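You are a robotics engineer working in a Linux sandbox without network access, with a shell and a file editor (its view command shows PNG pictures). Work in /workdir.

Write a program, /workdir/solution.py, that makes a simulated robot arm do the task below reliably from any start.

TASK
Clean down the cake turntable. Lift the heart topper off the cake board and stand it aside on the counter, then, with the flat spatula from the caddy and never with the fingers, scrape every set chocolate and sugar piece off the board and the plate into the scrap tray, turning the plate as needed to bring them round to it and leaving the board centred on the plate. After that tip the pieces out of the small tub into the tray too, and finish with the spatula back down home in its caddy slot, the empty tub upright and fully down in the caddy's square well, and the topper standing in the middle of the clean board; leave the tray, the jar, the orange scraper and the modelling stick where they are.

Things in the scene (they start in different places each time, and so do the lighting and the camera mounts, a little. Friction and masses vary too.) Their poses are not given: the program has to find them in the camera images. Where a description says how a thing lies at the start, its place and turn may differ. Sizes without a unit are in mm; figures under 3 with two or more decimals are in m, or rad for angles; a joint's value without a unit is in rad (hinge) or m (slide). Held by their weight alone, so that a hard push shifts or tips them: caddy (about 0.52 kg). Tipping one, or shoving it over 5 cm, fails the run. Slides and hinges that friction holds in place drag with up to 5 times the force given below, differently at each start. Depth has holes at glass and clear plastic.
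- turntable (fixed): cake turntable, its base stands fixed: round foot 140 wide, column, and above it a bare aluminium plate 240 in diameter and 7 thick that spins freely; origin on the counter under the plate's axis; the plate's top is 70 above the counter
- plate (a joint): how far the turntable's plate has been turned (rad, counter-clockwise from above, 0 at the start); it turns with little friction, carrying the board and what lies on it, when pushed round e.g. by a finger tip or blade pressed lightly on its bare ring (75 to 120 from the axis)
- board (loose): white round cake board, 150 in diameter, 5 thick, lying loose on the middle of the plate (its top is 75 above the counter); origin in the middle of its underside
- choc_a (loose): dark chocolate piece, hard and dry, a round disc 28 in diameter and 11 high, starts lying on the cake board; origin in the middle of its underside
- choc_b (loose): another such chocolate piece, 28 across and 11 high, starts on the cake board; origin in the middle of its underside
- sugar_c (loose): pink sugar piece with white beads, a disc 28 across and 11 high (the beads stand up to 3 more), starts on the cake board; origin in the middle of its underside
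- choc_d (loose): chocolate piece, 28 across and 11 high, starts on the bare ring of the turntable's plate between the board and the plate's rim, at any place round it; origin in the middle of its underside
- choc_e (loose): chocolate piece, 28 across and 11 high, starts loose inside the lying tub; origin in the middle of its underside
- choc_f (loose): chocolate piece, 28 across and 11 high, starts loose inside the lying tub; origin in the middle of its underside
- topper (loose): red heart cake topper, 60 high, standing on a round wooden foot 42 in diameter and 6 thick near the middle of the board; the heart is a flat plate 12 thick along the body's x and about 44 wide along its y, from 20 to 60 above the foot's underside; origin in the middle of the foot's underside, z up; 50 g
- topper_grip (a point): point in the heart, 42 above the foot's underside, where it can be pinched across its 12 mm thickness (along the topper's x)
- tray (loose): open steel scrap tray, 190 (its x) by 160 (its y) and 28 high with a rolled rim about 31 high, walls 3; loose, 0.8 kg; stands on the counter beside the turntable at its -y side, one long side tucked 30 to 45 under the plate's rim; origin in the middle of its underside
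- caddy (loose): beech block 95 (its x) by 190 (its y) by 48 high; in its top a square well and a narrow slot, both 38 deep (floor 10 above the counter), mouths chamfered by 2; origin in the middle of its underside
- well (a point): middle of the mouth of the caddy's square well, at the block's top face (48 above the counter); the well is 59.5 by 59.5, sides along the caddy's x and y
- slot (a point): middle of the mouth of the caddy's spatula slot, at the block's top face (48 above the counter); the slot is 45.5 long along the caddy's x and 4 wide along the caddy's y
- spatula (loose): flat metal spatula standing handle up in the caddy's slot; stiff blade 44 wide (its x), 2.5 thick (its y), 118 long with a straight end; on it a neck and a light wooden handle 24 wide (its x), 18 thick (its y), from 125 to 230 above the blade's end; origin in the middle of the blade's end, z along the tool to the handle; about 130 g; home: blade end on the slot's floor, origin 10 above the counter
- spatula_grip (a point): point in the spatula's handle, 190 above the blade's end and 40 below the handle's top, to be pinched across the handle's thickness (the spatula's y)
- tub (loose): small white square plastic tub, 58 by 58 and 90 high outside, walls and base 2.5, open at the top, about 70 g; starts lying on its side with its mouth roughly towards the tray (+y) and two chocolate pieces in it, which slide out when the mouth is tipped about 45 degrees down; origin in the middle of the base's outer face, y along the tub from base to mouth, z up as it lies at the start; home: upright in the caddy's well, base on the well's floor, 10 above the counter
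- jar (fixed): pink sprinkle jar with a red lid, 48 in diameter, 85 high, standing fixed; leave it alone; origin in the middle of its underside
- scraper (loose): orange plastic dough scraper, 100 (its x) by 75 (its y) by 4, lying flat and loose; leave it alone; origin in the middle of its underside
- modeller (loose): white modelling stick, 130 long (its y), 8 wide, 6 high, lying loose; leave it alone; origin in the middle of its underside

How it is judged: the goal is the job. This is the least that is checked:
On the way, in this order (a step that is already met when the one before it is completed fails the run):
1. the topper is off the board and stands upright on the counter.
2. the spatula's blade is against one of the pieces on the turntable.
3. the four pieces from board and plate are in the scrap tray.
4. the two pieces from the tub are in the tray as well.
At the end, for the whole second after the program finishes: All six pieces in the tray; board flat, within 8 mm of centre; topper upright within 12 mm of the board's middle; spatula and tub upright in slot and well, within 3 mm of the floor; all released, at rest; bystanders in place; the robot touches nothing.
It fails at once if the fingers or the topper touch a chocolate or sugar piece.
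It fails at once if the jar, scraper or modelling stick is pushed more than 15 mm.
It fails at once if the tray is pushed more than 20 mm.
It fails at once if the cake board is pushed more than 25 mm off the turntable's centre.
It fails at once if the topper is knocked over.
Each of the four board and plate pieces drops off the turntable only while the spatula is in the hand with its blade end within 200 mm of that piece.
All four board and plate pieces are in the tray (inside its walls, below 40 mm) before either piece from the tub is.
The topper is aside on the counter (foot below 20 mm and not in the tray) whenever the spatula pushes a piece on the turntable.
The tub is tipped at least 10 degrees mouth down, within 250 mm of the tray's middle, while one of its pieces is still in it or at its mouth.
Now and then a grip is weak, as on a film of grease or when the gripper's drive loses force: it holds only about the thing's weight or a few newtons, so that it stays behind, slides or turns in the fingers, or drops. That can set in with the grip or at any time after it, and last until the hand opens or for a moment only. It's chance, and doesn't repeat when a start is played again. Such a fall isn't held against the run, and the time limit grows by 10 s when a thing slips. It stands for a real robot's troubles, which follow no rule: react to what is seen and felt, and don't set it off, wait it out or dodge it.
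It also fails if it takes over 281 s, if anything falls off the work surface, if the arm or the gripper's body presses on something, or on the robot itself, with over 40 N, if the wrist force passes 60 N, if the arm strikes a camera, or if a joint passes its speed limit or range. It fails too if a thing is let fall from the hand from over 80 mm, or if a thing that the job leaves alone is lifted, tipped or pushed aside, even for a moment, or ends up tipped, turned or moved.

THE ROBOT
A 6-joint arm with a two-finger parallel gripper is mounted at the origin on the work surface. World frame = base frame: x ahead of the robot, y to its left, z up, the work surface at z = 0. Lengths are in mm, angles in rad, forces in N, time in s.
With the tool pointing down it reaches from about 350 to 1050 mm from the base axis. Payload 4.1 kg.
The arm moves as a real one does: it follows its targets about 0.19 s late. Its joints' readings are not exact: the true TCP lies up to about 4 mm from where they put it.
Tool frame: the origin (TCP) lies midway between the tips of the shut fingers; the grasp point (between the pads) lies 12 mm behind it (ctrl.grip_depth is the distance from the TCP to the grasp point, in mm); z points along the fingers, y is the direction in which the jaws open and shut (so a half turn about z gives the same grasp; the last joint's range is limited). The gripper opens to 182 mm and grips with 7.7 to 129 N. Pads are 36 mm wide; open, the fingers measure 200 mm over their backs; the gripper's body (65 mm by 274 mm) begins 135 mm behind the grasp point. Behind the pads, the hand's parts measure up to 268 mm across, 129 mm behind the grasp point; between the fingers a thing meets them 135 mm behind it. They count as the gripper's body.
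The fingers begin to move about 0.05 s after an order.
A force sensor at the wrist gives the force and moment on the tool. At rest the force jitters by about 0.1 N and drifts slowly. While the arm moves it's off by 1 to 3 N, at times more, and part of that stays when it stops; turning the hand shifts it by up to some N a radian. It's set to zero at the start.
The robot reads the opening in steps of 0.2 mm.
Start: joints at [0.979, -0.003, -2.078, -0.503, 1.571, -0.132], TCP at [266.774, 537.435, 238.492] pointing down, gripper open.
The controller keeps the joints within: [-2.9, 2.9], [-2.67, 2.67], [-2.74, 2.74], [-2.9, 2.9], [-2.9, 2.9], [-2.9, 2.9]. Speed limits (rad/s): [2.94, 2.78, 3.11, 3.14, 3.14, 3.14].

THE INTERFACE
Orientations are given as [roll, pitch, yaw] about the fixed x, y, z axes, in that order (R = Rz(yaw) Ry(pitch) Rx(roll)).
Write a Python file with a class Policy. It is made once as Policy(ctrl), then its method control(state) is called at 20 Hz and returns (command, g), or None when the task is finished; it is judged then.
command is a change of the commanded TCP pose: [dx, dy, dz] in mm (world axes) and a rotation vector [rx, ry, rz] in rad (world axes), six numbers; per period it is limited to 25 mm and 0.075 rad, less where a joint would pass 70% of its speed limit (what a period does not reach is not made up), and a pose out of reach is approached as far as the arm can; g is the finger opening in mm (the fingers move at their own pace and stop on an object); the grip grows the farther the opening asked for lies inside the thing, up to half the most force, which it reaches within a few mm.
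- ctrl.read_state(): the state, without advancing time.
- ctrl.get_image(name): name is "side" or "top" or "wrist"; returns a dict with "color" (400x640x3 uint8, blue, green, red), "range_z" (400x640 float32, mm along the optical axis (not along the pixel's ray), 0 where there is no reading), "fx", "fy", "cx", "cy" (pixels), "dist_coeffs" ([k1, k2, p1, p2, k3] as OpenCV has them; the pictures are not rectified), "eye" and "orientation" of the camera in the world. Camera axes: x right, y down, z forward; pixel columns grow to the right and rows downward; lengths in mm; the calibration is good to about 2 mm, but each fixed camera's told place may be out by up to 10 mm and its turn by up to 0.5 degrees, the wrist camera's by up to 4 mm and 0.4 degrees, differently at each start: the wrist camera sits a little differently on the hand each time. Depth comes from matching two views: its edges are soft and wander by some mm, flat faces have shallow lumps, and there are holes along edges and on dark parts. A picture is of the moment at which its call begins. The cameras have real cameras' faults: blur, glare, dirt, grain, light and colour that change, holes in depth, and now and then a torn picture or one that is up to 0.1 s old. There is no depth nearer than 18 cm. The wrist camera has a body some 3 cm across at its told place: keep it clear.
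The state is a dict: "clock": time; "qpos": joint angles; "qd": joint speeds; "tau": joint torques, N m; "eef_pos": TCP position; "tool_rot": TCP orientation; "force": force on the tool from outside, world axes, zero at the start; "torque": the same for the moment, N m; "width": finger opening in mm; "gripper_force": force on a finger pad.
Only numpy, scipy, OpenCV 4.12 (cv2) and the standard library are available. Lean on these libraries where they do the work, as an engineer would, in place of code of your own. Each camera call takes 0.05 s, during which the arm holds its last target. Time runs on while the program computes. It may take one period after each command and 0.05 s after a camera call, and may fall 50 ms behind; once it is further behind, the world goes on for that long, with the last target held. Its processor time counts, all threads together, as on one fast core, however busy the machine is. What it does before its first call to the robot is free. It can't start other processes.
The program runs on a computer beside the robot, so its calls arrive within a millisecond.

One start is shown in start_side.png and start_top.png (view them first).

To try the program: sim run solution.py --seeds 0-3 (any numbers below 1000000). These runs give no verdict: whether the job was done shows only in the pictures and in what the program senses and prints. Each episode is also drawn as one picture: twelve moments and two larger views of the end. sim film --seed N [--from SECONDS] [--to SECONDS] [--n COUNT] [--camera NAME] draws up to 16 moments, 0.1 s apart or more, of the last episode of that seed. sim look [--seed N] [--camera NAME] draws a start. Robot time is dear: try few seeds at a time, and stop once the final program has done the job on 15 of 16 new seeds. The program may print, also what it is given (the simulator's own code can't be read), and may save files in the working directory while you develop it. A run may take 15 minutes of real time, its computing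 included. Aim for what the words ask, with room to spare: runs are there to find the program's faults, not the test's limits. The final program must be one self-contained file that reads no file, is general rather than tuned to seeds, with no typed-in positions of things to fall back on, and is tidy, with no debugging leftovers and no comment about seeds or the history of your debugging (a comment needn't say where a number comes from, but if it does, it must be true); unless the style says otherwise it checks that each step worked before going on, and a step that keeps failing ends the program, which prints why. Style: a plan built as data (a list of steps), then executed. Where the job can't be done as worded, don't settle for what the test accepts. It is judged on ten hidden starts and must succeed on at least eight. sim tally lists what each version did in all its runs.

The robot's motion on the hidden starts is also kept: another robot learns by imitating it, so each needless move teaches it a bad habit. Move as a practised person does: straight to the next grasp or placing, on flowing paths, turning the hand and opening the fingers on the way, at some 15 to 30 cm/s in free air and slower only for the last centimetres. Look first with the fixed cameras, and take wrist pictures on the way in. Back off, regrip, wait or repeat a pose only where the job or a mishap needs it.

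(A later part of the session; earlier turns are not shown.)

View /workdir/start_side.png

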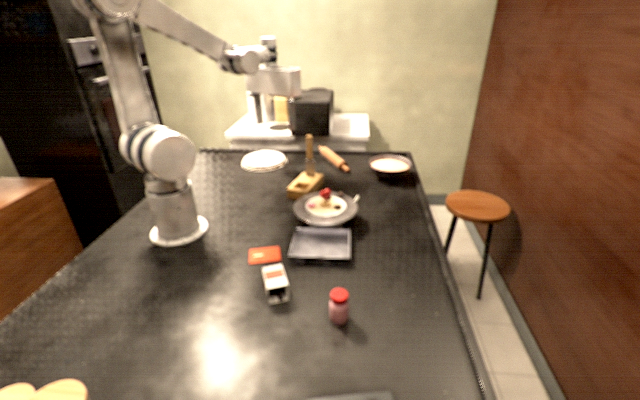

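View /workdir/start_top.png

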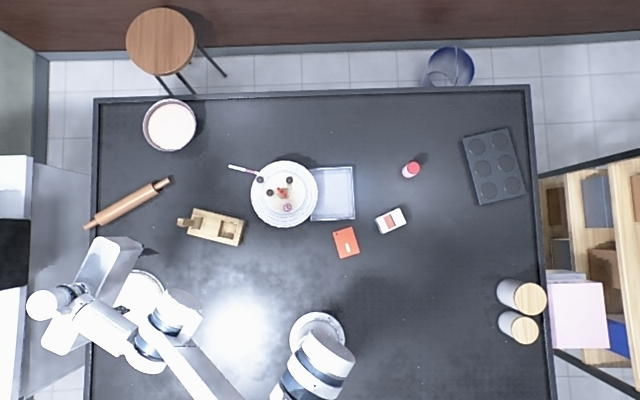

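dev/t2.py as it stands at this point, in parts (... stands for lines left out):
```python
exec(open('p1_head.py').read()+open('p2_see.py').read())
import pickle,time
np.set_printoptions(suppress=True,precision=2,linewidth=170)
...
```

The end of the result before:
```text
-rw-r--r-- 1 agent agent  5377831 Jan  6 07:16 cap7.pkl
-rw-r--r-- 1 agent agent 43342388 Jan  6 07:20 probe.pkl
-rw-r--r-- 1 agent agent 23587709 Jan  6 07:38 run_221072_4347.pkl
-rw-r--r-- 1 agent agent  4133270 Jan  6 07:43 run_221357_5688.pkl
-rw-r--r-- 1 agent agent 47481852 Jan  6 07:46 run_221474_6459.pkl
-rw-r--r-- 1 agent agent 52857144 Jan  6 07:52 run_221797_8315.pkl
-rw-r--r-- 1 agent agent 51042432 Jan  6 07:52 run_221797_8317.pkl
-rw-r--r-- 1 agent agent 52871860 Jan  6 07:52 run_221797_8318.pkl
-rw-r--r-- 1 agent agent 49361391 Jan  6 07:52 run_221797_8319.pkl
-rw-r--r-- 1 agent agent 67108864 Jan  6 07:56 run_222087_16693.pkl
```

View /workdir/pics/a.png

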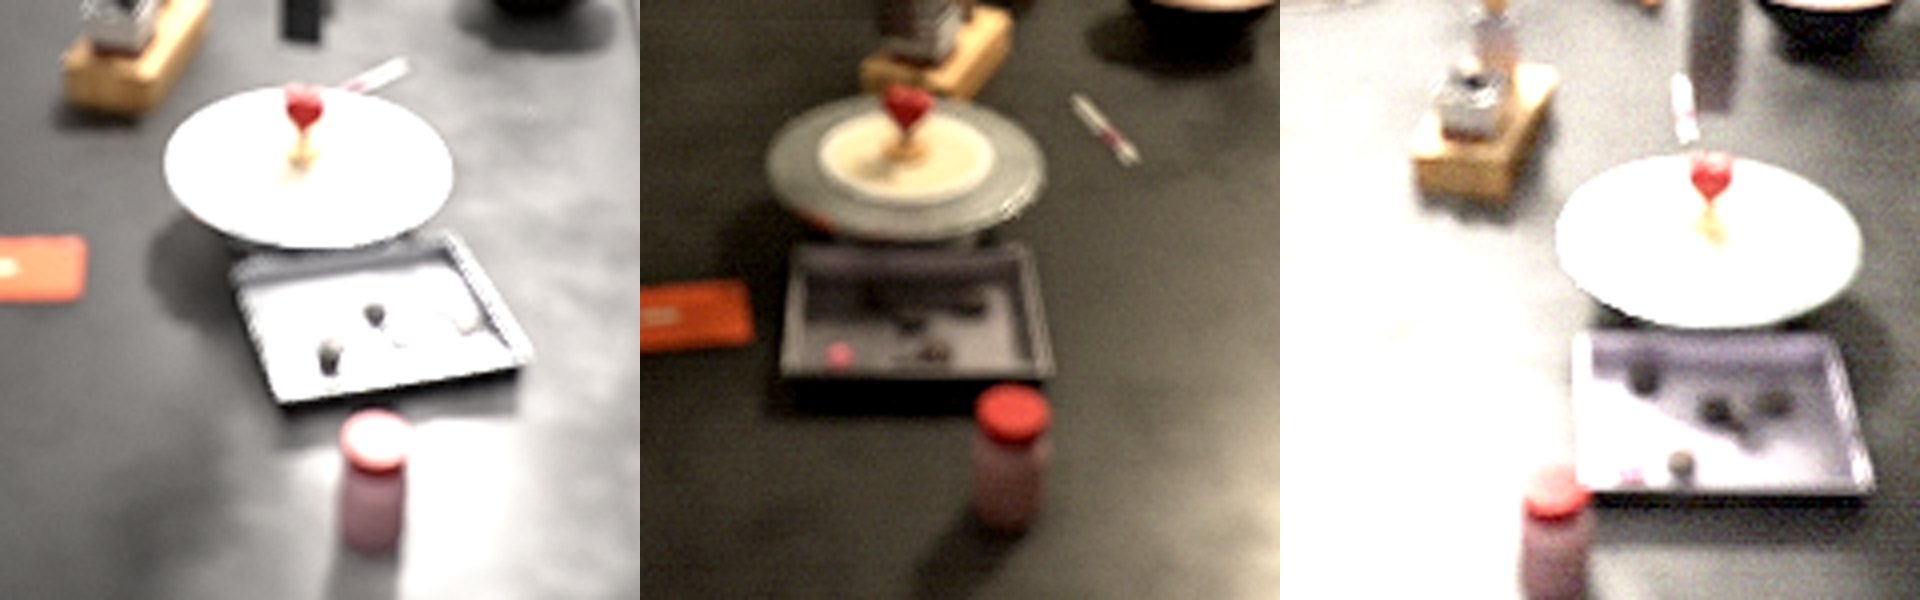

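```bash
cd /workdir/dev; rm ../data/run_222087*; python3 - <<'E'
from ed import *
sub('p1_head.py','''UP = np.array([0.0, 0.0, 1.0])
''','''TUB_POINTS = np.array(list(product([-29, 29], [-29, 29], [0, 45, TUB_LEN])))

UP = np.array([0.0, 0.0, 1.0])
''','''class Slipped(Failed):
    """The thing in the hand is no longer held as it was gripped."""
''','''class Slipped(Failed):
    """The grip has given, or the thing is no longer held as it was gripped."""
''')
between('p2_see.py','def lying_tub(','def box_depths','''def lying_tub(placing, surface):
    """The tub's frame (origin in its base, z to the mouth, x up) as it lies at (x, y, mouth's bearing)."""
    mouth = np.r_[heading(placing[2]), 0]
    result = frame(np.r_[placing[:2], surface + TUB_SIDE / 2] - mouth * TUB_LEN / 2)
    result[:3, :3] = np.c_[UP, np.cross(mouth, UP), mouth]
    return result


def tub_middle(tub):
    return apply(tub, (0, 0, TUB_LEN / 2))[:2]


def label_contrast(view, tub):
    """Positive if the lying tub's mouth is where its frame says: the label is on the half nearer the base."""
    blue = []
    for side in (1, -1):
        face = apply(tub, lattice([TUB_SIDE / 2], np.arange(-12, 13, 4), TUB_LEN / 2 + side * np.arange(10, 25, 2)))
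        blue.append(np.nanmedian(view.sample(view.color, face[None, :, :2], face[:, 2].mean() - view.counter)[..., 0]))
    return (blue[0] - blue[1]) / (blue[0] + blue[1] + 1)


def find_lying_tub(view, relief, middles, surface=0.0):
    placing = find(relief, "tub", LYING_TUB_SHAPE + surface * UP,
                   placings_near(middles, 24, np.arange(0, np.pi, 0.2)), 14)
    ends = [lying_tub(placing + [0, 0, turn], view.counter + surface) for turn in (0, np.pi)]
    return ends[int(label_contrast(view, ends[0]) < 0)]


''')
sub('p3_move.py','def schedule(poses, speeds, end_speed=0.0):','def schedule(poses, speeds, start_speed=0.0, end_speed=0.0):',
'speed = np.r_[0, np.minimum(np.minimum(limit[1:], limit[:-1]),\n                                np.sqrt(','speed = np.r_[start_speed, np.minimum(np.minimum(limit[1:], limit[:-1]),\n                                          np.sqrt(',
'''    """What the cameras have shown. Places are (x, y), placings (x, y, yaw)."""''','''    """What the cameras have shown. Places are (x, y), placings (x, y, yaw); a thing in the hand is None."""''',
'''        self.pieces = []
''','''        self.pieces = None              # those on the turntable, once they have been seen closely
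''','''        self.spatula_home = True
''','''        self.spatula_home = True
        self.aligned = False
''','self.counter = 0.0\n','self.counter = view.counter\n',
'| self._rectangle(self.tub, (57, 41)))','| ndimage.binary_dilation(self._footprint(self.tub), iterations=3))',
'''    def slot(self):''','''    def _footprint(self, tub):
        return self._polygon(cv2.convexHull(np.float32(apply(tub, TUB_POINTS)[:, :2]))[:, 0])

    def align(self, view):
        """Carry a close view of the turntable over to what only the top camera has seen."""
        axis = find_disc(view, self.axis, PLATE_R, PLATE_Z, 45)
        shift = axis - self.axis
        for place in (self.axis, self.board, self.tray, self.caddy, self.topper, self.tub[:, 3], self.relief.origin):
            place[:2] += shift
        self.tub[2, 3] = view.counter + TUB_SIDE / 2
        self.aligned = True

    def surface(self, xy):
        """Height of what a thing dropped here would stand on."""
        if np.linalg.norm(xy - self.axis) < PLATE_R:
            return BOARD_Z if np.linalg.norm(xy - self.board) < BOARD_R else PLATE_Z
        return CADDY_Z if np.all(np.abs((xy - self.caddy[:2]) @ turn2(self.caddy[2])) < CADDY.high[:2]) else 0.0

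    def newcomers(self, view, near, radius, highest):
        """Points (x, y, height) of the patches near a place that stand above everything known."""
        relief = Relief(view.cloud(near, radius, -20, highest))
        places = relief.places()
        new = ndimage.binary_opening(relief.grid > self.relief.at(places, self.obstacles()) + 8, np.ones((2, 2)))
        patches, count = ndimage.label(new)
        found = [np.c_[places[patches == i], relief.grid[patches == i]] for i in range(1, count + 1)]
        return sorted((patch for patch in found if len(patch) >= 9), key=len, reverse=True)

    def slot(self):''',
'BOARD_Z + (PIECE_H + 3 if self.pieces else 0)','BOARD_Z + (0 if self.pieces == [] else PIECE_H + 3)',
'things.append((self._rectangle(self.tub, (45, 29)), FLOOR_Z + TUB_LEN))','things.append((self._footprint(self.tub), apply(self.tub, TUB_POINTS)[:, 2].max() - self.counter))')
between('p3_move.py','class Arm:','    def look(','''class Arm:
    """Motions, as generators of commands, and the cameras."""

    def __init__(self, ctrl, state):
        self.ctrl, self.state = ctrl, state
        self.target = self.sent = down(START_TCP, START_TCP[2], self.pose()[3])
        self.speed = 0.0                # with which the last path ended
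        self.way_out = np.zeros(3)      # the straight move with which the next path must begin
        self.turning_point = joints(self.target)[0]     # per joint, the farthest it has gone in its direction
        self.direction, self.kick = np.zeros(6), np.zeros(6)
        self.free_force = 0.0           # the vertical force before the last descent touched
        self.opening = state["width"]
        self.held_width = None          # the opening while something is gripped
        self.load = NOTHING             # points on the gripped thing, in the tool frame
        self.weakened = False           # whether this grip has given at any time
        self.camera_offset = np.zeros(3)

    def tool(self):
        return frame(self.state["eef_pos"], Rotation.from_euler("xyz", self.state["tool_rot"]).as_rotvec())

    def pose(self):
        return pose_of(self.tool())

    def holds(self):
        return self.held_width is not None

    def grip_is_weak(self):
        return self.holds() and self.state["gripper_force"] < FIRM_GRIP

    def _against_sticking(self, pose):
        """A fading offset to the pose that helps reversing joints to break away, so the hand stays on its path."""
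        q, *probes = joints(np.vstack([pose, pose + np.diag(0.1 / METRIC)]))
        moved = q - self.turning_point
        direction = np.where(np.abs(moved) > 0.0004, np.sign(moved), self.direction)
        self.kick = 0.78 * self.kick + STICKING * (direction - self.direction) / 2
        self.turning_point = np.where(moved * direction > 0, q, self.turning_point)
        self.direction = direction
        return np.linalg.lstsq((probes - q).T, self.kick, rcond=1e-3)[0] * 0.1 / METRIC

    def send(self, pose, in_contact=False, mind_grip=True):
        """One period's command. Raises Slipped when the thing is lost, or when the grip first gives."""
        aim = pose if in_contact else pose + self._against_sticking(pose)
        shift = aim[:3] - self.sent[:3]
        turn = (rotation(aim) * rotation(self.sent).inv()).as_rotvec()
        share = 1 / max(1, np.linalg.norm(shift) / MAX_SHIFT, np.linalg.norm(turn) / MAX_TURN)
        aim = self.sent + share * (aim - self.sent)
        command = np.r_[share * shift, (rotation(aim) * rotation(self.sent).inv()).as_rotvec()]
        self.target, self.sent, self.speed = pose, aim, 0.0
        yield command
        if self.holds() and self.state["width"] < self.held_width - 4:
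            self.held_width, self.load = None, NOTHING
            raise Slipped("the fingers have lost hold")
        if self.grip_is_weak() and not self.weakened:
            self.weakened = True
            if mind_grip:
                raise Slipped("the grip has gone weak")

    def wait(self, seconds):
        for _ in range(round(seconds / PERIOD)):
            yield from self.send(self.target)

    def settle(self, speed=12.0):
        """Let the arm catch up with its target."""
        for _ in range(16):
            before = self.pose()
            yield from self.send(self.target)
            if span(self.pose() - before) < speed * PERIOD and span(self.pose() - self.target) < 4:
                return

    def stop(self):
        """Aim for where the arm is now."""
        yield from self.send(self.pose(), in_contact=True, mind_grip=False)

    def follow(self, legs, end_speed=0.0, opening=None, force_limit=25.0):
        """Move along the legs. A new opening is taken up once the fingers are on their way out."""
        start, force = self.target, self.state["force"].copy()
        clear = np.linalg.norm(self.way_out)
        self.way_out = np.zeros(3)
        for pose in schedule(*trace(start, legs), self.speed, end_speed):
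            if opening is not None and np.linalg.norm(self.state["eef_pos"] - start[:3]) >= clear:
                self.opening = opening
            yield from self.send(pose)
            force += 0.1 * (self.state["force"] - force)
            if np.linalg.norm(self.state["force"] - force) > force_limit and span(pose - start) > 25:
                yield from self.stop()
                self.way_out = 30 * UP
                raise Failed("the hand has run into something")
        self.opening = self.opening if opening is None else opening
        self.speed = end_speed

    def lower(self, *stages):
        """Go straight down through stages of (z, speed, force). True if that force stopped the hand."""
        felt, waited = [], 0
        while waited < 6:
            felt.append(self.state["force"][2])
            self.free_force = np.median(felt[:7])
            _, _, force = next((s for s in stages if self.state["eef_pos"][2] > s[0]), stages[-1])
            if felt[-1] - self.free_force > force:
                here = np.r_[self.target[:2], self.state["eef_pos"][2], self.target[3:]]
                yield from self.send(shifted(here, 1.5 * UP), in_contact=True, mind_grip=False)
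                yield from self.send(here, in_contact=True, mind_grip=False)
                return True
            speed = next((s[1] for s in stages if self.target[2] > s[0]), 0)
            waited += speed == 0
            yield from self.send(shifted(self.target, -UP * speed * PERIOD), mind_grip=False)
        return False

    def pressing(self):
        return self.state["force"][2] - self.free_force

    def press(self, pose, force, mind_grip=True):
        """Aim for the pose, but at the height that keeps the load pressed down with this force."""
        z = self.state["eef_pos"][2] + np.clip(0.13 * (self.pressing() - force), -1.5, 3)
        yield from self.send(np.r_[pose[:2], z, pose[3:]], in_contact=True, mind_grip=mind_grip)

    def _fingers_rest(self):
        yield from self.wait(2 * PERIOD)
        for _ in range(30):
            before = self.state["width"]
            yield from self.send(self.target)
            if abs(self.state["width"] - before) < 0.5:
                return

    def grip(self, width, load):
        opening, self.opening = self.opening, width - 9
        yield from self._fingers_rest()
        if abs(self.state["width"] - width) > 3.5:
            closed_to, self.opening = self.state["width"], opening
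            yield from self._fingers_rest()
            raise Failed(f"the fingers closed to {closed_to:.0f} mm instead of {width:.0f}")
        self.held_width, self.load = self.state["width"], load

    def release(self, opening, way_out=(0, 0, 0)):
        self.held_width, self.load, self.weakened = None, NOTHING, False
        self.opening, self.way_out = opening, np.asarray(way_out, float)
        yield from self._fingers_rest()

''')
sub('p3_move.py','START_TCP = (266.774, 537.435, 238.492)\n','START_TCP = (266.774, 537.435, 238.492)\nMAX_SHIFT, MAX_TURN = 24.0, 0.073       # per period\nFIRM_GRIP = 45.0\n')
s=open('p4_job.py').read()
head=s[:s.index('def seated_tub')].replace('TUB_POINTS = lattice([-29, 29], [-29, 29], [0, 45, 90])\n','TUB_STANDOFF = 85.0      # how far before the grasp the hand looks at the tub\n')
head=head.replace('DROP_HALF = 42.0 ','RING_R = 98.0           # where the blade presses to turn the plate\nDROP_HALF = 42.0 ').replace('[side, -28]','[side, -20]').replace('landing + 18 * heading(f)','landing + 25 * heading(f)')
open('p4_plan.py','w').write(head+'''def standing_tub(xy, z, yaw):
    return frame(np.r_[xy, z], yaw * UP)


def seated_tub(scene, quarter):
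    return standing_tub(scene.well(), scene.counter + FLOOR_Z, scene.caddy[2] + quarter * np.pi / 2)


def backwards(pose):
    return -rotation(pose).apply(UP)


def plan_seat(scene, grip):
    """From which of the well's sides (in quarter turns) the hand can seat the tub, or None."""
    obstacles = scene.obstacles()
    options = []
    for quarter in range(4):
        pose = pose_of(seated_tub(scene, quarter) @ grip)
        poses = [pose, shifted(pose, 70 * UP), shifted(pose, 55 * backwards(pose) + 30 * UP)]
        clearance = scene.clearance(poses, HAND_BODY, obstacles).min()
        if clearance > 12 and reachable(poses).all():
            options.append((min(clearance, 50) + 40 * np.sin(joints(pose)[0, 4]), quarter))
    return max(options)[1] if options else None


def tub_grasp_pose(tub, grip, skew):
    middle = np.array([0, 0, TUB_GRIP])
    return pose_of(tub @ frame(middle, (skew, 0, 0)) @ frame(-middle) @ grip)


def plan_tub_grasp(scene, depth, must_pour):
    """(tub's frame, grip, skew) of a grasp in reach, if possible one with which the tub can also be seated.

    Skew turns the hand off square where the last joint's range ends; closing squares the tub up.
    """
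    obstacles = scene.obstacles()
    if scene.tub[2, 2] > 0.7:
        ways = [(scene.tub @ frame(rotvec=quarter * np.pi / 2 * UP), 0.0) for quarter in range(4)]
    else:
        ways = [(scene.tub, skew) for skew in np.radians([0, 4, -4, 8, -8, 12, -12, 15, -15, 18, -18])]
    fallback = None
    for lean in LEANS:
        grip = tub_grip(lean, depth)
        for tub, skew in ways:
            pose = tub_grasp_pose(tub, grip, skew)
            poses = [pose, shifted(pose, 70 * UP), shifted(pose, TUB_STANDOFF * backwards(pose))]
            if reachable(poses).all() and scene.clearance(poses, HAND_BODY, obstacles).min() > 12:
                if not must_pour or plan_pour(scene, grip, pose, pose, POUR_ANGLE) is not None:
                    if plan_seat(scene, grip) is not None:
                        return tub, grip, skew
                    fallback = fallback or (tub, grip, skew)
                break
    if fallback is None:
        raise Failed("the tub is out of the arm's reach")
    return fallback


''')
E
mv p4_job.py old_job.txt
cat > p5_job.py <<'E'
# ---------------------------------------------------------------------------- the steps

TOPPER_OPENING, SPATULA_OPENING, TUB_OPENING = 40.0, 50.0, TUB_SIDE + 16
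TURN_PRESS, FEEL_PRESS = 11.0, 4.5
POCKET_DEPTH = CADDY_Z - FLOOR_Z
# Where a thing that has met the caddy's top is slid to find the opening, along the caddy's x and y.
FEEL_PATH = np.array([(0, -1.8), (0, 1.8), (0, -3.3), (-2.3, -3.3), (-2.3, 3.3), (0, 3.3), (2.3, 3.3), (2.3, -3.3)])


class Job:
    """The steps of the job and their rescues. A step whose work is already done does nothing."""

    def __init__(self, arm):
        self.arm, self.scene = arm, None
        self.depth = arm.ctrl.grip_depth
        self.spatula_yaw = None
        self.spatula_home = None        # the frame of the blade's end in its slot
        self.blade_end = None           # the frame of the blade's end in the tool's
        self.handle = None              # the spatula in the tool's frame, as the camera last saw it
        self.plate_height = PLATE_Z
        self.tub_grip = None            # the tool's frame in the tub's
        self.tub_trusted = True         # whether the present grip on the tub will do for tipping
        self.pour_angle, self.poured = POUR_ANGLE, False

    # ------------------------------------------------------------------------ shared

    def legs_to(self, goal, way_in=(0, 0, 0), opening=None, speed_in=NEAR):
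        """A free, rounded path to `goal` that ends with the straight move `way_in`."""
        arm = self.arm
        out, gate = shifted(arm.target, arm.way_out), shifted(goal, -np.asarray(way_in, float))
        width = arm.held_width or arm.opening
        points = np.vstack([HAND_BODY, finger_points(width), finger_points(opening or width), arm.load])
        return [Leg(out, 150, min(0.3 * np.linalg.norm(arm.way_out), 20)), *self.scene.route(out, gate, points),
                Leg(gate, FAST, 0.6 * np.linalg.norm(way_in) or 30), Leg(goal, speed_in)]

    def travel(self, goal, way_in=(0, 0, 0), opening=None, speed_in=NEAR, end_speed=0.0):
        yield from self.arm.follow(self.legs_to(goal, way_in, opening, speed_in), end_speed, opening)

    def see(self, measure, count=1, calm=12.0):
        """What `measure` makes of a steady wrist picture; a poor picture is taken again."""
        yield from self.arm.settle(calm)
        for tries_left in (2, 1, 0):
            try:
                view = self.arm.look(count=count)
                self.scene.counter = view.counter
                return measure(view)
            except Failed as reason:
                if not tries_left or isinstance(reason, Slipped):
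                    raise
                yield from self.arm.wait(PERIOD)

    def handy_yaw(self, xy, yaw, *others):
        """Of the two equal grasps, the one with the least turning from the hand's yaw and the others."""
        yaws = yaw + np.pi * np.arange(-3, 4)
        yaws = yaws[reachable([down(xy, 250, y) for y in yaws])]
        if not len(yaws):
            raise Failed("it is out of the arm's reach")
        return min(yaws, key=lambda y: sum(abs(y - other) for other in (self.arm.target[3], *others)))

    def pick(self, width, load, way_out, gripped=lambda: None):
        """Close and ease the thing off its place. If the grip gives there, set it back and grip again."""
        arm = self.arm
        grasp, arm.way_out = arm.target, 70 * UP
        for _ in range(TRIES):
            try:
                yield from arm.grip(width, load)
                gripped()
                yield from arm.follow([Leg(shifted(grasp, 9 * UP), 28)], end_speed=28)
                arm.way_out = way_out
                return
            except Slipped as reason:
                report(arm, f"{reason}; gripping again")
                yield from arm.follow([Leg(grasp, 40)])
                yield from arm.settle()
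                yield from arm.release(width + 12, 70 * UP)
        raise Failed("the grip does not hold")

    def free_spot(self, pose, points, radius, near):
        """`pose` (given for the place 0, 0) moved to clear counter, with the least detour via `near`."""
        scene = self.scene
        places = scene.relief.places()[::2, ::2].reshape(-1, 2)
        room = scene.room[::2, ::2].ravel()
        if scene.topper is not None:
            room = np.minimum(room, np.linalg.norm(places - scene.topper[:2], axis=1) - 50)
        places, room = places[room > radius + 30], room[room > radius + 30]
        detour = sum(np.linalg.norm(places - place, axis=1) for place in near) - 2 * np.minimum(room, radius + 50)
        # The far side of the well is kept free for the hand that brings the tub.
        far_side = heading(scene.caddy[2]) * np.sign(heading(scene.caddy[2]) @ scene.caddy[:2])
        detour[np.linalg.norm(places - scene.well() - 200 * far_side, axis=1) < 170] += 1000
        poses = pose + np.pad(places[np.argsort(detour)[:2000]], ((0, 0), (0, 4)))
        poses = poses[reachable(poses) & reachable(poses + np.r_[-15, 0, 70, 0, 0, 0])][:300]
        fits = scene.clearance(poses, points, scene.obstacles()) > 12 if len(poses) else []
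        return poses[np.argmax(fits)] if np.any(fits) else None

    def measure_turntable(self, view):
        scene = self.scene
        axis = find_disc(view, scene.axis, PLATE_R, PLATE_Z, 45)
        plate = surface_height(view, axis, (85, 112), PLATE_Z)
        scene.board = find_disc(view, axis + scene.board - scene.axis, BOARD_R, plate + 5, 5)
        scene.axis, self.plate_height = axis, plate

    def measure_caddy(self, view, guess):
        caddy, agreement = fit_shell(view, CADDY, frame(np.r_[guess[:2], view.counter], guess[2] * UP), (0, 1, 5))
        if agreement < 0.5:
            raise Failed("the caddy is not clearly seen")
        self.scene.caddy = np.r_[caddy[:2, 3], bearing(caddy[:2, 0])]

    def feel_for_opening(self, tip):
        """Slide the load's `tip` (in the tool frame) over the caddy's top until it sinks in."""
        arm = self.arm
        top, start = arm.state["eef_pos"][2], apply(arm.tool(), tip)[:2]
        for offset in FEEL_PATH @ turn2(self.scene.caddy[2]).T:
            for _ in range(50):
                miss = start + offset - apply(arm.tool(), tip)[:2]
                resting = arm.pressing() > 1.8
                if arm.state["eef_pos"][2] < top - 1.1 and not resting:
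                    return
                if np.linalg.norm(miss) < 0.45:
                    break
                lead = 1.1 * miss / np.linalg.norm(miss) * resting
                yield from arm.press(np.r_[arm.state["eef_pos"][:2] + lead, arm.target[2:]], FEEL_PRESS, False)

    def insert(self, seated, tip):
        """Lower the load into the caddy. True if it was felt to reach the floor, which is at the pose `seated`."""
        arm = self.arm
        floor, mouth = seated[2], seated[2] + POCKET_DEPTH
        for _ in range(TRIES):
            if not (yield from arm.lower((mouth + 8, 35, 5), (mouth - 5, 13, 5), (floor + 5, 40, 12), (floor - 6, 9, 4))):
                return False
            if arm.target[2] < floor + 3.5:
                return True
            if arm.target[2] < mouth - 8:
                break
            report(arm, "feeling for the opening %s" % (arm.target[2] - mouth))
            yield from self.feel_for_opening(tip)
            if arm.pressing() > 1.8:
                break
        arm.way_out = (mouth + 15 - arm.target[2]) * UP
        raise Failed("it does not go into the caddy")

    def look_for_lost(self, name):
        """Rise and find what the hand has lost: the view, the thing's points and the surface under it."""
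        arm, scene = self.arm, self.scene
        place = arm.state["eef_pos"][:2]
        yield from arm.stop()
        yield from arm.release(90, 60 * UP)
        yaw = self.handy_yaw(place, self.spatula_yaw)
        yield from self.travel(down(place - 40 * heading(yaw), scene.counter + 285, yaw), opening=170)

        def measure(view):
            patches = scene.newcomers(view, place, 260, 250)
            if not patches:
                raise Failed(f"the {name} is not to be seen")
            return view, patches[0], scene.surface(np.median(patches[0][:, :2], 0))
        return (yield from self.see(measure, 2))

    def check_for_strays(self, view):
        scene = self.scene
        for patch in scene.newcomers(view, scene.tray[:2], 220, 60):
            if len(patch) >= 14 and patch[:, 2].max() < 32 and scene.relief.at(patch[:, :2].mean(0), scene.room) > 10:
                raise Failed("a piece has missed the tray")

    # ------------------------------------------------------------------------ looking round

    def survey(self):
        yield from self.arm.wait(PERIOD)
        self.scene = scene = Scene(self.arm.look("top", 4))
        self.arm.calibrate_camera()
        self.spatula_yaw = self.handy_yaw(scene.slot(), scene.caddy[2], bearing(scene.axis), bearing(scene.axis))

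    # ------------------------------------------------------------------------ the topper

    def measure_topper(self, view):
        scene = self.scene
        if not scene.aligned:
            scene.align(view)
            self.measure_turntable(view); print("board at start", scene.board - scene.axis)
        scene.topper = find_heart(view, scene.topper[:2], scene.topper_foot, 45)

    def take_topper(self):
        arm, scene = self.arm, self.scene
        if arm.holds():
            return
        yaw = self.handy_yaw(scene.topper[:2], scene.topper[2], self.spatula_yaw)
        above = down(scene.topper, scene.counter + scene.topper_foot + TOPPER_H + 30, yaw)
        yield from self.travel(above, opening=TOPPER_OPENING)
        yield from self.see(self.measure_topper)
        grasp = down(scene.topper, scene.counter + scene.topper_foot + TOPPER_GRIP - self.depth,
                     yaw + wrap(scene.topper[2] - yaw, np.pi))
        yield from arm.follow([Leg(shifted(grasp, 40 * UP), 120, 12), Leg(grasp, 80)], force_limit=12)
        yield from arm.settle(25)
        scene.topper, standing = None, scene.topper
        try:
            yield from self.pick(HEART_THICK, hoop(22, TOPPER_GRIP - self.depth, 8), 48 * UP)
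        except Failed:
            scene.topper = standing
            raise

    def topper_margin(self):
        """From how high to lower the topper slowly: it may have slid down in a weak grip."""
        return 36.0 if self.arm.weakened else 8.0

    def stand_topper(self, pose, foot):
        """Lower the topper onto the surface `foot` high, let go, and see that it stands."""
        arm, scene = self.arm, self.scene
        yield from arm.lower((pose[2] - 6, 14, 4.0))
        yield from arm.release(TOPPER_OPENING, 55 * UP)
        scene.topper, scene.topper_foot = np.r_[pose[:2], pose[3]], foot
        try:
            scene.topper = find_heart(arm.look(), pose[:2], foot, 30)
        except Failed as reason:
            raise Slipped(str(reason)) from None

    def stand_topper_aside(self):
        scene = self.scene
        wide_hand = np.vstack([HAND_BODY, HAND_BODY * [1.8, 1.15, 1]])
        pose = self.free_spot(down((0, 0), scene.counter + TOPPER_GRIP - self.depth, self.spatula_yaw),
                              wide_hand, 21, (scene.axis, scene.slot()))
        if pose is None:
            raise Failed("there is no free spot on the counter")
        yield from self.travel(shifted(pose, self.topper_margin() * UP), -35 * UP, speed_in=70, end_speed=14)
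        yield from self.stand_topper(pose, 0.0)

    def stand_topper_on_board(self):
        arm, scene = self.arm, self.scene
        grip_height = BOARD_Z + TOPPER_GRIP - self.depth
        above = scene.counter + grip_height + 22 + self.topper_margin()
        yield from self.travel(down(scene.board, above, self.handy_yaw(scene.board, arm.target[3])))
        yield from self.see(self.measure_turntable)
        pose = down(scene.board, scene.counter + grip_height, arm.target[3])
        yield from arm.follow([Leg(shifted(pose, self.topper_margin() * UP), NEAR)], end_speed=14)
        yield from self.stand_topper(pose, BOARD_Z)

    def rescue_topper(self):
        arm, scene = self.arm, self.scene
        if arm.holds():
            arm.load, arm.way_out = np.vstack([arm.load, arm.load + 28 * UP]), 25 * UP
            return
        scene.topper = None
        view, patch, surface = yield from self.look_for_lost("topper")
        if patch[:, 2].max() < surface + TOPPER_H - 10:
            raise Failed("the topper has fallen over")
        scene.topper, scene.topper_foot = find_heart(view, np.median(patch[:, :2], 0), surface, 45), surface

    # ------------------------------------------------------------------------ the spatula

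    def blade_frame(self, xy, height, yaw):
        """The tool's frame that holds the blade upright with its end at this place and height."""
        return frame(np.r_[xy, self.scene.counter + height], yaw * UP) @ FLIP @ np.linalg.inv(self.blade_end)

    def blade(self, xy, height, yaw):
        return pose_of(self.blade_frame(xy, height, yaw))

    def blade_place(self):
        """Where the blade's end is now: (x, y, height above the counter)."""
        return (self.arm.tool() @ self.blade_end)[:3, 3] - self.scene.counter * UP

    def spatula_load(self):
        return apply(self.blade_end, lattice([-BLADE_HALF, 0, BLADE_HALF], [0], [0, -60]))

    def measure_handle(self, view):
        """Follow the spatula if it has moved in the fingers, and tell whether it has."""
        handle = find_handle(self.arm.in_hand(view))
        if handle is None:
            raise Failed("the spatula's handle is not to be seen")
        moved = handle @ np.linalg.inv(self.handle)
        print("   handle", moved[:3, 3], round(moved[0, 2] * 57.3, 2))
        if np.linalg.norm(moved[:3, 3]) < 1.6 and abs(moved[0, 2]) < 0.045:
            return False
        self.handle, self.blade_end = handle, moved @ self.blade_end
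        if self.arm.holds():
            self.arm.load = self.spatula_load()
        return True

    def take_spatula(self):
        arm, scene = self.arm, self.scene
        if arm.holds():
            return
        top = FLOOR_Z + SPATULA_LEN

        def measure(view):
            self.measure_caddy(view, find(Relief(view.cloud(scene.caddy[:2], 170, -20, 70)), "caddy", CADDY_SHAPE,
                                          placings_near([scene.caddy[:2]], 16, scene.caddy[2] + np.array([-0.1, 0, 0.1])),
                                          14))
            handle = view.cloud(scene.slot(), 32, top - 6, top + 8)
            if len(handle) < 30:
                raise Failed("the spatula is not standing in its slot")
            return np.mean(np.percentile((handle[:, :2] - scene.slot()) @ heading(scene.caddy[2]), [5, 95]))

        def note_handle():
            self.handle = find_handle(arm.in_hand(arm.look()))
            if self.handle is None:
                self.handle = self.blade_end

        yield from self.travel(down(scene.slot(), scene.counter + top + 32, self.spatula_yaw), opening=SPATULA_OPENING)
        lean = yield from self.see(measure, 2)
        # The handle may lean; closing on it stands it up across the slot, but not along it.
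        place = scene.slot() + 0.8 * lean * heading(scene.caddy[2])
        self.spatula_yaw += wrap(scene.caddy[2] - self.spatula_yaw, np.pi)
        self.blade_end = frame((SPATULA_GRIP - self.depth) * UP)
        grasp = self.blade(place, FLOOR_Z, self.spatula_yaw)
        self.spatula_home = (frame_of(grasp) @ self.blade_end, scene.caddy)
        yield from arm.follow([Leg(shifted(grasp, 62 * UP), 120, 10), Leg(grasp, 100)], force_limit=12)
        yield from arm.settle()
        yield from self.pick(HANDLE_THICK, self.spatula_load(), 52 * UP, note_handle)
        scene.spatula_home = False
        yield from arm.follow([Leg(shifted(grasp, 30 * UP), 70)], end_speed=70)
        arm.way_out = 55 * UP

    def measure_pieces(self, view):
        scene = self.scene
        self.measure_turntable(view)
        first = scene.pieces is None
        scene.pieces = find_pieces(view, scene.axis, scene.board)
        if first:
            scene.tray = find_tray(Relief(view.cloud(scene.axis, 300, -20, 45)), scene.axis)
        if self.measure_handle(view):
            raise Slipped("the spatula has moved in the fingers")
        return view

    def bring_spatula(self):
        """Come up to the plate, or rise from it, and see where the pieces lie."""
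        arm, scene = self.arm, self.scene
        place = self.blade_place()[:2]
        if np.linalg.norm(place - scene.axis) < 160:
            yield from arm.follow([Leg(self.blade(place, BLADE_CARRY + 6, arm.target[3]), 150)])
        else:
            towards = (place - scene.axis) / np.linalg.norm(place - scene.axis)
            yield from self.travel(self.blade(scene.axis + 150 * towards, BLADE_CARRY + 15, self.spatula_yaw))
        yield from self.see(self.measure_pieces)

    def hop(self, pose):
        """Legs that lift the blade over the pieces and bring it down at `pose`."""
        carry = self.blade(self.scene.axis, BLADE_CARRY + 6, pose[3])[2]
        lifted, above = self.arm.target.copy(), pose.copy()
        lifted[2], above[2] = max(lifted[2], carry), carry
        return [Leg(lifted, 150, 15), Leg(above, FAST, 12), Leg(pose, NEAR)]

    def turn_plate(self):
        """Bring a piece that lies on the ring round to the tray, the blade pressed lightly on the ring."""
        arm, scene = self.arm, self.scene
        ring = [p for p in scene.pieces if np.linalg.norm(p - scene.board) > BOARD_R]
        if not ring or any(plan_stroke(scene, [piece]) for piece in ring):
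            return
        angle = min((wrap(bearing(scene.tray[:2] - scene.axis) - bearing(p - scene.axis)) for p in ring), key=abs)
        where, yaw = plan_turn(scene, angle, arm.target)

        def on_ring(turned, height):
            return self.blade_frame(scene.axis + RING_R * heading(where + turned), height, yaw + turned)

        arc = pose_of([on_ring(a, self.plate_height) for a in np.linspace(0, angle, 60)])
        yield from arm.follow(self.hop(shifted(arc[0], 7 * UP)), end_speed=11)
        if not (yield from arm.lower((arc[0, 2] - 7, 11, 4.0))) or arm.weakened:
            raise Slipped("the blade does not press on the plate")
        touched = arm.target[2]
        print("touch", touched - arc[0, 2], np.degrees(angle))
        self.blade_end = self.blade_end @ frame(np.clip(touched - arc[0, 2], -3, 3) * UP)
        for pose in [*schedule(arc, np.full(len(arc), 170.0)), *[arc[-1]] * 4]:
            yield from arm.press(pose, TURN_PRESS)
            if arm.state["eef_pos"][2] < touched - 5:
                raise Slipped("the spatula is sliding up in the fingers")
        yield from arm.follow([Leg(pose_of(on_ring(angle, BLADE_CARRY)), 150)])
        yield from self.see(self.measure_pieces, calm=30)

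    def push(self, stroke):
        """One stroke of the blade, just above the board and then just above the plate."""
        arm, scene = self.arm, self.scene
        start, direction, length, _ = stroke
        yaw = self.handy_yaw(start, bearing(direction) + np.pi / 2, self.spatula_yaw)
        aside = max(abs((start - scene.board) @ [-direction[1], direction[0]]) - BLADE_HALF, 0)
        off_board = (scene.board - start) @ direction + np.sqrt(max((BOARD_R + 3) ** 2 - aside ** 2, 0))

        def at(distance):
            step = np.interp(distance, [off_board, off_board + 7], [BOARD_Z - PLATE_Z, 0])
            return self.blade(start + distance * direction, self.plate_height + step + BLADE_GAP, yaw)

        marks = [(off_board - 6, STROKE), (off_board, 50), (off_board + 7, 50)]
        legs = [Leg(at(distance), speed, 2) for distance, speed in marks if 0 < distance < length]
        yield from arm.follow([*self.hop(at(0)), *legs, Leg(at(length), NEAR)], force_limit=12)

    def scrape(self):
        scene = self.scene
        view = None
        for _ in range(8):
            if not scene.pieces:
                break
            stroke = plan_stroke(scene, scene.pieces)
            if stroke is None:
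                raise Failed("a piece lies away from the tray")
            print("pieces", np.round(np.array(scene.pieces) - scene.axis).tolist(), stroke.side, scene.board - scene.axis)
            yield from self.push(stroke)
            scene.drops.append(stroke.side)
            view = yield from self.see(self.measure_pieces, calm=20)
        if scene.pieces:
            raise Failed("the pieces do not come off")
        if view is not None:
            self.check_for_strays(view)

    def centre_board(self):
        """If the board has been dragged off centre, push it back by its edge."""
        arm, scene = self.arm, self.scene
        for _ in range(TRIES):
            offset = np.linalg.norm(scene.board - scene.axis)
            if offset < 5.5:
                return
            outward = (scene.board - scene.axis) / offset
            yaw = self.handy_yaw(scene.axis, bearing(outward) + np.pi / 2, self.spatula_yaw)
            start, end = (self.blade(scene.axis + radius * outward, self.plate_height + 2.2, yaw)
                          for radius in (BOARD_R + offset + 9, BOARD_R + 1.3))
            yield from arm.follow([*self.hop(start), Leg(end, 20)], force_limit=15)
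            yield from arm.settle()
            yield from arm.follow([Leg(shifted(end, np.r_[8 * outward, 25]), 100)])
            yield from self.see(self.measure_pieces)
        raise Failed("the board stays off centre")

    def return_spatula(self):
        arm, scene = self.arm, self.scene
        home, caddy = self.spatula_home

        def measure(view):
            self.measure_caddy(view, scene.caddy)
            if self.measure_handle(view) and arm.grip_is_weak():
                report(arm, "the spatula is sliding in the fingers")

        def seated():
            """The hand's pose from which it drew the spatula, unless the caddy or the hold has changed."""
            change = (frame(np.r_[scene.caddy[:2], 0], scene.caddy[2] * UP)
                      @ np.linalg.inv(frame(np.r_[caddy[:2], 0], caddy[2] * UP)))
            shoved = np.linalg.norm(apply(change, home[:3, 3]) - home[:3, 3]) > 2.5 or abs(change[1, 0]) > 0.025
            return pose_of((change @ home if shoved else home) @ np.linalg.inv(self.blade_end))

        arm.way_out = max(arm.way_out[2], 35) * UP
        yield from self.travel(shifted(seated(), (POCKET_DEPTH + 20) * UP), -25 * UP, speed_in=90)
        yield from self.see(measure)
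        print("caddy moved", (scene.caddy - caddy) * [1, 1, 57.3])
        if span(shifted(seated(), (POCKET_DEPTH + 20) * UP) - arm.target) > 0.5:
            yield from arm.follow([Leg(shifted(seated(), (POCKET_DEPTH + 18) * UP), NEAR)])
        if not (yield from self.insert(seated(), self.blade_end[:3, 3])):
            if find_handle(arm.in_hand(view := arm.look())) is not None:
                self.measure_handle(view)
            if len(view.cloud(scene.slot(), 25, FLOOR_Z + SPATULA_LEN - 5, FLOOR_Z + SPATULA_LEN + 5)) < 150:
                raise Slipped("the spatula has not gone down into its slot")
        yield from arm.release(SPATULA_OPENING, 85 * UP)
        scene.spatula_home = True
        handle = arm.look().cloud(scene.slot(), 25, FLOOR_Z + SPATULA_LEN - 15, FLOOR_Z + SPATULA_LEN + 15)
        if len(handle) < 100 or abs(np.percentile(handle[:, 2], 80) - FLOOR_Z - SPATULA_LEN) > 3.5:
            raise Failed("the spatula is not down in its slot")

    def regrip_spatula(self, surface):
        """Stand the blade on the surface under it, ease the fingers round the handle and close again."""
        arm = self.arm
        place = self.blade_place()
        standing = self.blade(place[:2], surface, arm.target[3])
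        yield from arm.follow([Leg(shifted(standing, max(place[2] - surface, 0) * UP), NEAR)])
        yield from arm.lower((standing[2] - 3, 14, 4.0))
        yield from arm.release(HANDLE_THICK + 6)
        for _ in range(4):
            yield from arm.settle()
            view = arm.look()
            if find_handle(arm.in_hand(view)) is not None:
                break
            yield from arm.follow([Leg(shifted(arm.target, 15 * UP), NEAR)])
        self.measure_handle(view)
        place = self.blade_place()
        square = frame((SPATULA_GRIP - self.depth) * UP)
        self.handle, self.blade_end = square @ np.linalg.inv(self.blade_end) @ self.handle, square
        yield from arm.follow([Leg(self.blade(place[:2], place[2], arm.target[3]), NEAR)])
        yield from self.pick(HANDLE_THICK, self.spatula_load(), max(BLADE_CARRY - place[2], 20) * UP,
                             lambda: self.measure_handle(arm.look()))

    def rescue_spatula(self):
        arm, scene = self.arm, self.scene
        if not arm.holds():
            scene.spatula_home = False
            view, _, _ = yield from self.look_for_lost("spatula")
            if len(view.cloud(scene.slot(), 32, FLOOR_Z + SPATULA_LEN - 8, FLOOR_Z + SPATULA_LEN + 8)) < 30:
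                raise Failed("the spatula has fallen")
            scene.spatula_home = True
            return
        yield from arm.stop()
        yield from arm.settle(30)
        if find_handle(arm.in_hand(view := arm.look())) is not None:
            self.measure_handle(view)
        place = self.blade_place()
        if np.linalg.norm(place[:2] - scene.slot()) < 6 and place[2] < CADDY_Z - 3:
            yield from self.regrip_spatula(FLOOR_Z)
        elif scene.surface(place[:2]) and place[2] < scene.surface(place[:2]) + 45:
            yield from self.regrip_spatula(scene.surface(place[:2]))
        else:
            # Nothing is under the blade: the caddy's top between slot and well is always clear.
            spot = (scene.slot() + scene.caddy[:2]) / 2
            arm.way_out = 25 * UP
            yield from self.travel(self.blade(spot, CADDY_Z + 25, self.spatula_yaw), -20 * UP)
            yield from self.see(self.measure_handle)
            yield from self.regrip_spatula(CADDY_Z)

    # ------------------------------------------------------------------------ the tub

    def measure_lying_tub(self, view):
        scene = self.scene
        middle, surface = tub_middle(scene.tub), scene.surface(tub_middle(scene.tub))
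        yaw = bearing(scene.tub[:2, 2])
        placing = find(Relief(view.cloud(middle, 120, -20, surface + 80)), "tub", LYING_TUB_SHAPE + surface * UP,
                       placings_near([middle], 24, yaw + np.array([-0.2, 0, 0.2])), 16)
        tub, agreement = fit_shell(view, TUB, lying_tub(placing, view.counter + surface), (1, 2, 3))
        if agreement < 0.75:
            tub, agreement = fit_shell(view, TUB, fit_shell(view, TUB, tub, range(6))[0], range(6))
        print("tub", tub_middle(tub), np.degrees(yaw), agreement, label_contrast(view, tub))
        if agreement < 0.55:
            raise Failed("the tub does not lie as it seemed")
        return tub, label_contrast(view, tub)

    def take_tub(self):
        arm, scene = self.arm, self.scene
        if arm.holds():
            return
        tub, grip, skew = plan_tub_grasp(scene, self.depth, not self.poured)
        grasp = tub_grasp_pose(tub, grip, skew)
        back = backwards(grasp)
        print("lean", np.degrees([np.arcsin(grip[0, 0]), skew]))
        yield from self.travel(shifted(grasp, TUB_STANDOFF * back), -30 * back, TUB_OPENING + 70 * abs(skew), 150)
        if tub[2, 2] < 0.7:
            scene.tub, contrast = yield from self.see(self.measure_lying_tub)
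            if contrast < -0.04:
                scene.tub = scene.tub @ frame(TUB_LEN * UP, (np.pi, 0, 0))
                raise Failed("the tub's mouth is at its other end")
            grasp = tub_grasp_pose(scene.tub, grip, skew)
            if abs(grasp[3] - arm.target[3]) > 1 or abs(joints(grasp)[0, 5]) > 2.89:
                raise Failed("the tub lies at another angle than it seemed")
        yield from arm.follow([Leg(shifted(grasp, 58 * back), 120, 12), Leg(grasp, 80)], force_limit=12)
        yield from arm.settle(25)
        self.tub_grip, self.tub_trusted = grip, True
        yield from self.pick(TUB_SIDE, apply(np.linalg.inv(grip), TUB_POINTS), 75 * UP if tub[2, 2] > 0.7 else 50 * UP)
        scene.tub = None

    def tip_tub(self):
        arm, scene = self.arm, self.scene
        if self.poured or not self.tub_trusted:
            return
        quarter = plan_seat(scene, self.tub_grip)
        then = arm.target if quarter is None else pose_of(seated_tub(scene, quarter) @ self.tub_grip)
        poses = plan_pour(scene, self.tub_grip, arm.target, then, self.pour_angle)
        if poses is None:
            poses = plan_pour(scene, self.tub_grip, arm.target, then, POUR_ANGLE - 0.1)
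        if poses is None:
            self.tub_trusted = False
            raise Failed("the arm cannot tip the tub with this grip")
        print("pour", poses[-1], joints(poses[-1]), quarter)
        yield from arm.follow([*self.legs_to(poses[0])[:-1], *[Leg(pose, 130, 20) for pose in poses[1:]]])
        yield from arm.wait(0.7)
        self.poured = True
        yield from arm.follow([Leg(shifted(pose, 20 * UP), FAST, 30) for pose in poses[-2:1:-1]], end_speed=80)

    def measure_tub_in_hand(self, view):
        """Follow the tub if it has moved in the fingers; returns by what angle it has turned."""
        arm = self.arm
        pinch = frame(-self.depth * UP)
        for turn in np.radians([0, 18, -18, 36, -36, 54, -54, 72, -72, 90, -90]):
            guess = arm.tool() @ pinch @ frame(rotvec=(0, turn, 0)) @ np.linalg.inv(self.tub_grip @ pinch)
            tub, agreement = fit_shell(view, TUB, guess, (0, 1, 2, 4))
            if agreement > 0.72:
                grip = np.linalg.inv(tub) @ arm.tool()
                print("in hand", agreement, np.degrees(turn), (grip @ np.linalg.inv(self.tub_grip))[:3, 2:].T.ravel())
                turned = Rotation.from_matrix(grip[:3, :3] @ self.tub_grip[:3, :3].T).magnitude()
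                self.tub_grip, arm.load = grip, apply(np.linalg.inv(grip), TUB_POINTS)
                return turned
        raise Failed("the tub is not to be seen in the fingers")

    def set_tub_down(self):
        """Put the tub on the counter, side on to the arm, where any grip on it is in reach."""
        arm, scene = self.arm, self.scene
        here = arm.target[:2]
        options = []
        for yaw in bearing(here) + np.array([-1, 1]) * np.pi / 2:
            for tub in lying_tub(np.r_[here, yaw], scene.counter), standing_tub(here, scene.counter, yaw):
                options.append(pose_of(tub @ self.tub_grip))
        for option in sorted(options, key=lambda pose: np.linalg.norm(pose[4:]) + 0.1 * abs(pose[3] - arm.target[3])):
            pose = self.free_spot(option - np.r_[here, 0, 0, 0, 0], HAND_BODY, 50, (here, scene.well()))
            if pose is not None:
                break
        else:
            raise Failed("there is no free spot on the counter")
        yield from self.travel(shifted(pose, 10 * UP), -35 * UP, speed_in=70, end_speed=12)
        yield from arm.lower((pose[2] - 7, 12, 4.0))
        scene.tub = frame_of(pose) @ np.linalg.inv(self.tub_grip)
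        yield from arm.release(TUB_OPENING, 65 * backwards(pose))

    def seat_tub(self):
        arm, scene = self.arm, self.scene

        def measure(view):
            self.measure_caddy(view, scene.caddy)
            return self.measure_tub_in_hand(view)

        for _ in range(TRIES):
            quarter = plan_seat(scene, self.tub_grip)
            if quarter is None or (self.tub_grip @ [0, 0, -self.depth, 1])[2] < TUB_GRIP - 9:
                yield from self.set_tub_down()
                raise Failed("the tub needs another grip")
            seated = pose_of(seated_tub(scene, quarter) @ self.tub_grip)
            above = POCKET_DEPTH + (42 if arm.weakened else 22)
            yield from self.travel(shifted(seated, above * UP), -25 * UP, speed_in=120)
            old = scene.caddy
            if (yield from self.see(measure, 2, calm=8)) < 0.12:
                break
        print("caddy", scene.caddy - old)
        seated = pose_of(seated_tub(scene, quarter) @ self.tub_grip)
        yield from arm.follow([Leg(shifted(seated, (POCKET_DEPTH + 16) * UP), NEAR)])
        if not (yield from self.insert(seated, np.linalg.inv(self.tub_grip)[:3, 3])):
            above_rim = arm.look().cloud(scene.well(), 45, FLOOR_Z + TUB_LEN + 15, 170)
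            if np.sum(np.abs(apply(np.linalg.inv(arm.tool()), above_rim)[:, 1]) < 20) > 150:
                arm.way_out = 50 * UP
                raise Slipped("the tub has not gone down into the well")
        scene.tub = seated_tub(scene, quarter)
        yield from arm.release(TUB_OPENING, 55 * backwards(seated) + 30 * UP)

    def check_tub(self):
        """Glance down into the tub on the way to the topper: it must be empty and down on the well's floor."""
        arm, scene = self.arm, self.scene

        def measure(view):
            self.measure_caddy(view, scene.caddy)
            inside = view.cloud(scene.well(), 24, -10, 150)
            floor = inside[np.abs((inside[:, :2] - scene.well()) @ turn2(scene.caddy[2])).max(1) < 15, 2]
            if len(floor) < 60:
                raise Failed("the tub's floor is not to be seen")
            return floor - FLOOR_Z - TUB.hollow_low[2]

        yaw = self.handy_yaw(scene.topper[:2], scene.topper[2], self.spatula_yaw)
        glances = [down(scene.well() - back * heading(yaw), scene.counter + 150, yaw) for back in (50, 30, 10, -10)]
        yield from self.travel(glances[int(np.argmax(reachable(glances)))], opening=TOPPER_OPENING)
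        floor = yield from self.see(measure, calm=20)
        print("in tub", len(floor), np.percentile(floor, [5, 25, 50, 75, 95]))
        if np.mean(floor > 6.5) > 0.15:
            self.pour_angle += 0.1 * self.poured
            self.poured = False
            raise Failed("there is still a piece in the tub")
        if np.median(floor) > 3.2:
            raise Failed("the tub is not fully down")

    def rescue_tub(self):
        arm, scene = self.arm, self.scene
        if arm.holds():
            # Rise, and raise the mouth so that nothing spills.
            yield from arm.stop()
            risen = shifted(arm.target, np.clip(scene.counter + 170 - arm.target[2], 0, 70) * UP)
            if (arm.tool() @ np.linalg.inv(self.tub_grip))[2, 2] < 0:
                risen[4:] *= min(1, LEANS[0] / np.linalg.norm(risen[4:]))
            yield from arm.follow([Leg(risen, 200)])
            if arm.grip_is_weak():
                # It will swing base down, as it is to stand in the well; there it can be gripped anew.
                self.tub_trusted = False
                arm.load = np.vstack([arm.load, hoop(29, 0, 8) + lattice([-75, 0, 75], [0], [-60, 65]).repeat(8, 0)[:8]])
            elif (yield from self.see(self.measure_tub_in_hand)) > 0.25:
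                self.tub_trusted = False
            return
        scene.tub = None
        view, patch, surface = yield from self.look_for_lost("tub")
        middle, _, angle = cv2.minAreaRect(np.float32(patch[:, :2]))
        if np.percentile(patch[:, 2], 90) < surface + TUB_LEN - 12 and surface != CADDY_Z:
            relief = Relief(view.cloud(middle, 150, -20, surface + TUB_LEN))
            scene.tub = find_lying_tub(view, relief, [middle], surface)
        elif np.linalg.norm(middle - scene.well()) < 12:
            scene.tub = seated_tub(scene, 0)
        else:
            scene.tub, agreement = fit_shell(view, TUB, standing_tub(middle, view.counter + surface, np.radians(angle)),
                                             (0, 1, 5))
            if agreement < 0.55:
                raise Failed("the tub has fallen in a way that the hand cannot pick up")

    # ------------------------------------------------------------------------ finishing

    def withdraw(self):
        arm, scene = self.arm, self.scene

        def measure(view):
            self.measure_turntable(view)
            scene.topper = find_heart(view, scene.board, BOARD_Z, 45)
            return view

        yield from arm.follow([Leg(down(arm.target, scene.counter + 195, arm.target[3]), 200)])
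        view = yield from self.see(measure)
        off_centre = np.linalg.norm(scene.topper[:2] - scene.board)
        if off_centre > 8:
            raise Failed("the topper is not in the middle of the board")
        try:
            self.check_for_strays(view)
        except Failed as reason:
            raise Hopeless(str(reason)) from None
        report(arm, f"board {np.linalg.norm(scene.board - scene.axis):.1f} mm off the plate's centre, "
                    f"topper {off_centre:.1f} mm off the board's")


# ---------------------------------------------------------------------------- the plan

# If a step fails, the plan goes on from the step named `redo` (by default from the same one).
# If a grip has slipped, the step's `rescue` is made first, and the plan goes on from `retake`.
Step = namedtuple("Step", "name action redo rescue retake", defaults=(None, None, None))
TRIES = 4

TOPPER_ASIDE = dict(rescue=Job.rescue_topper, retake="lift the topper off the board")
WITH_SPATULA = dict(redo="take the spatula", rescue=Job.rescue_spatula, retake="take the spatula")
WITH_TUB = dict(redo="take the tub", rescue=Job.rescue_tub, retake="take the tub")
TOPPER_BACK = dict(redo="fetch the topper", rescue=Job.rescue_topper, retake="fetch the topper")

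PLAN = [
    Step("look round", Job.survey),
    Step("lift the topper off the board", Job.take_topper, **TOPPER_ASIDE),
    Step("stand the topper aside", Job.stand_topper_aside, **TOPPER_ASIDE),
    Step("take the spatula", Job.take_spatula, **WITH_SPATULA),
    Step("bring the spatula to the plate", Job.bring_spatula, **WITH_SPATULA),
    Step("turn the plate", Job.turn_plate, **WITH_SPATULA),
    Step("scrape the pieces into the tray", Job.scrape, **WITH_SPATULA),
    Step("centre the board", Job.centre_board, **WITH_SPATULA),
    Step("put the spatula home", Job.return_spatula, **WITH_SPATULA),
    Step("take the tub", Job.take_tub, **WITH_TUB),
    Step("tip the tub into the tray", Job.tip_tub, **WITH_TUB),
    Step("seat the tub in the well", Job.seat_tub, **WITH_TUB),
    Step("look into the tub", Job.check_tub, **WITH_TUB),
    Step("fetch the topper", Job.take_topper, **TOPPER_BACK),
    Step("stand the topper on the board", Job.stand_topper_on_board, **TOPPER_BACK),
    Step("withdraw", Job.withdraw, **TOPPER_BACK),
]


def report(arm, text):
    print(f"{arm.state['clock']:6.1f} s  {text}")


def execute(plan, job):
    """Run the steps in order; yields the arm's commands. A step that keeps failing ends the program."""
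    names = [step.name for step in plan]
    failures = dict.fromkeys(names, 0)
    index, rescuing = 0, False
    while index < len(plan):
        step = plan[index]
        try:
            if rescuing:
                yield from step.rescue(job)
                index, rescuing = names.index(step.retake), False
            else:
                report(job.arm, step.name)
                yield from step.action(job)
                index += 1
        except Failed as reason:
            report(job.arm, f"could not {step.name}: {reason}")
            failures[step.name] += 1
            if failures[step.name] > TRIES or isinstance(reason, Hopeless):
                report(job.arm, "giving up")
                return
            rescuing = rescuing or isinstance(reason, Slipped)
            if not rescuing:
                index = names.index(step.redo or step.name)
    report(job.arm, "done")


class Policy:
    def __init__(self, ctrl):
        self.ctrl, self.arm, self.commands = ctrl, None, None

    def control(self, state):
        if self.arm is None:
            self.arm = Arm(self.ctrl, state)
            self.commands = execute(PLAN, Job(self.arm))
        self.arm.state = state
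        command = next(self.commands, None)
        return None if command is None else (command, self.arm.opening)
E
python3 - <<'E'
from ed import *
sub('p1_head.py','''# ---------------------------------------------------------------------------- geometry
''','''class Hopeless(Failed):
    """Something has happened that trying again cannot mend."""


# ---------------------------------------------------------------------------- geometry
''','''def down(xy, z, yaw):''','''FLIP = frame(rotvec=(np.pi, 0, 0))


def down(xy, z, yaw):''')
sub('p5_job.py','''                arm.load = np.vstack([arm.load, hoop(29, 0, 8) + lattice([-75, 0, 75], [0], [-60, 65]).repeat(8, 0)[:8]])
''','''                swing = hoop(78, 0, 12)[:, [0, 2, 1]] - self.depth * UP
                arm.load = np.vstack([swing + [0, side * TUB_SIDE / 2, 0] for side in (-1, 1)])
''','raise Failed("the topper has fallen over")','raise Hopeless("the topper has fallen over")','raise Failed("the spatula has fallen")','raise Hopeless("the spatula has fallen")','raise Failed("a piece has missed the tray")','raise Hopeless("a piece has missed the tray")',
'''        try:
            self.check_for_strays(view)
        except Failed as reason:
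            raise Hopeless(str(reason)) from None
''','''        self.check_for_strays(view)
''','''        scene = self.scene
        place = self.blade_place()[:2]
''' if False else '''        arm, scene = self.arm, self.scene
        place = self.blade_place()[:2]
''','''        arm, scene = self.arm, self.scene
        if scene.pieces == []:
            return
        place = self.blade_place()[:2]
''')
sub('tail.py',"im = s.c.get_image(n); s.ims.append((n, s.st, im)); return im","im = s.c.get_image(n); k = dict(im); k['range_z'] = im['range_z'].astype(np.float16); s.ims = s.ims[-48:] + [(n, s.st, k)]; return im")
E
sed -i 's/p4_job.py/p4_plan.py p5_job.py/' mk.sh; sh mk.sh; cd ..; time sim run dev/devsol.py --seeds 6-9
```

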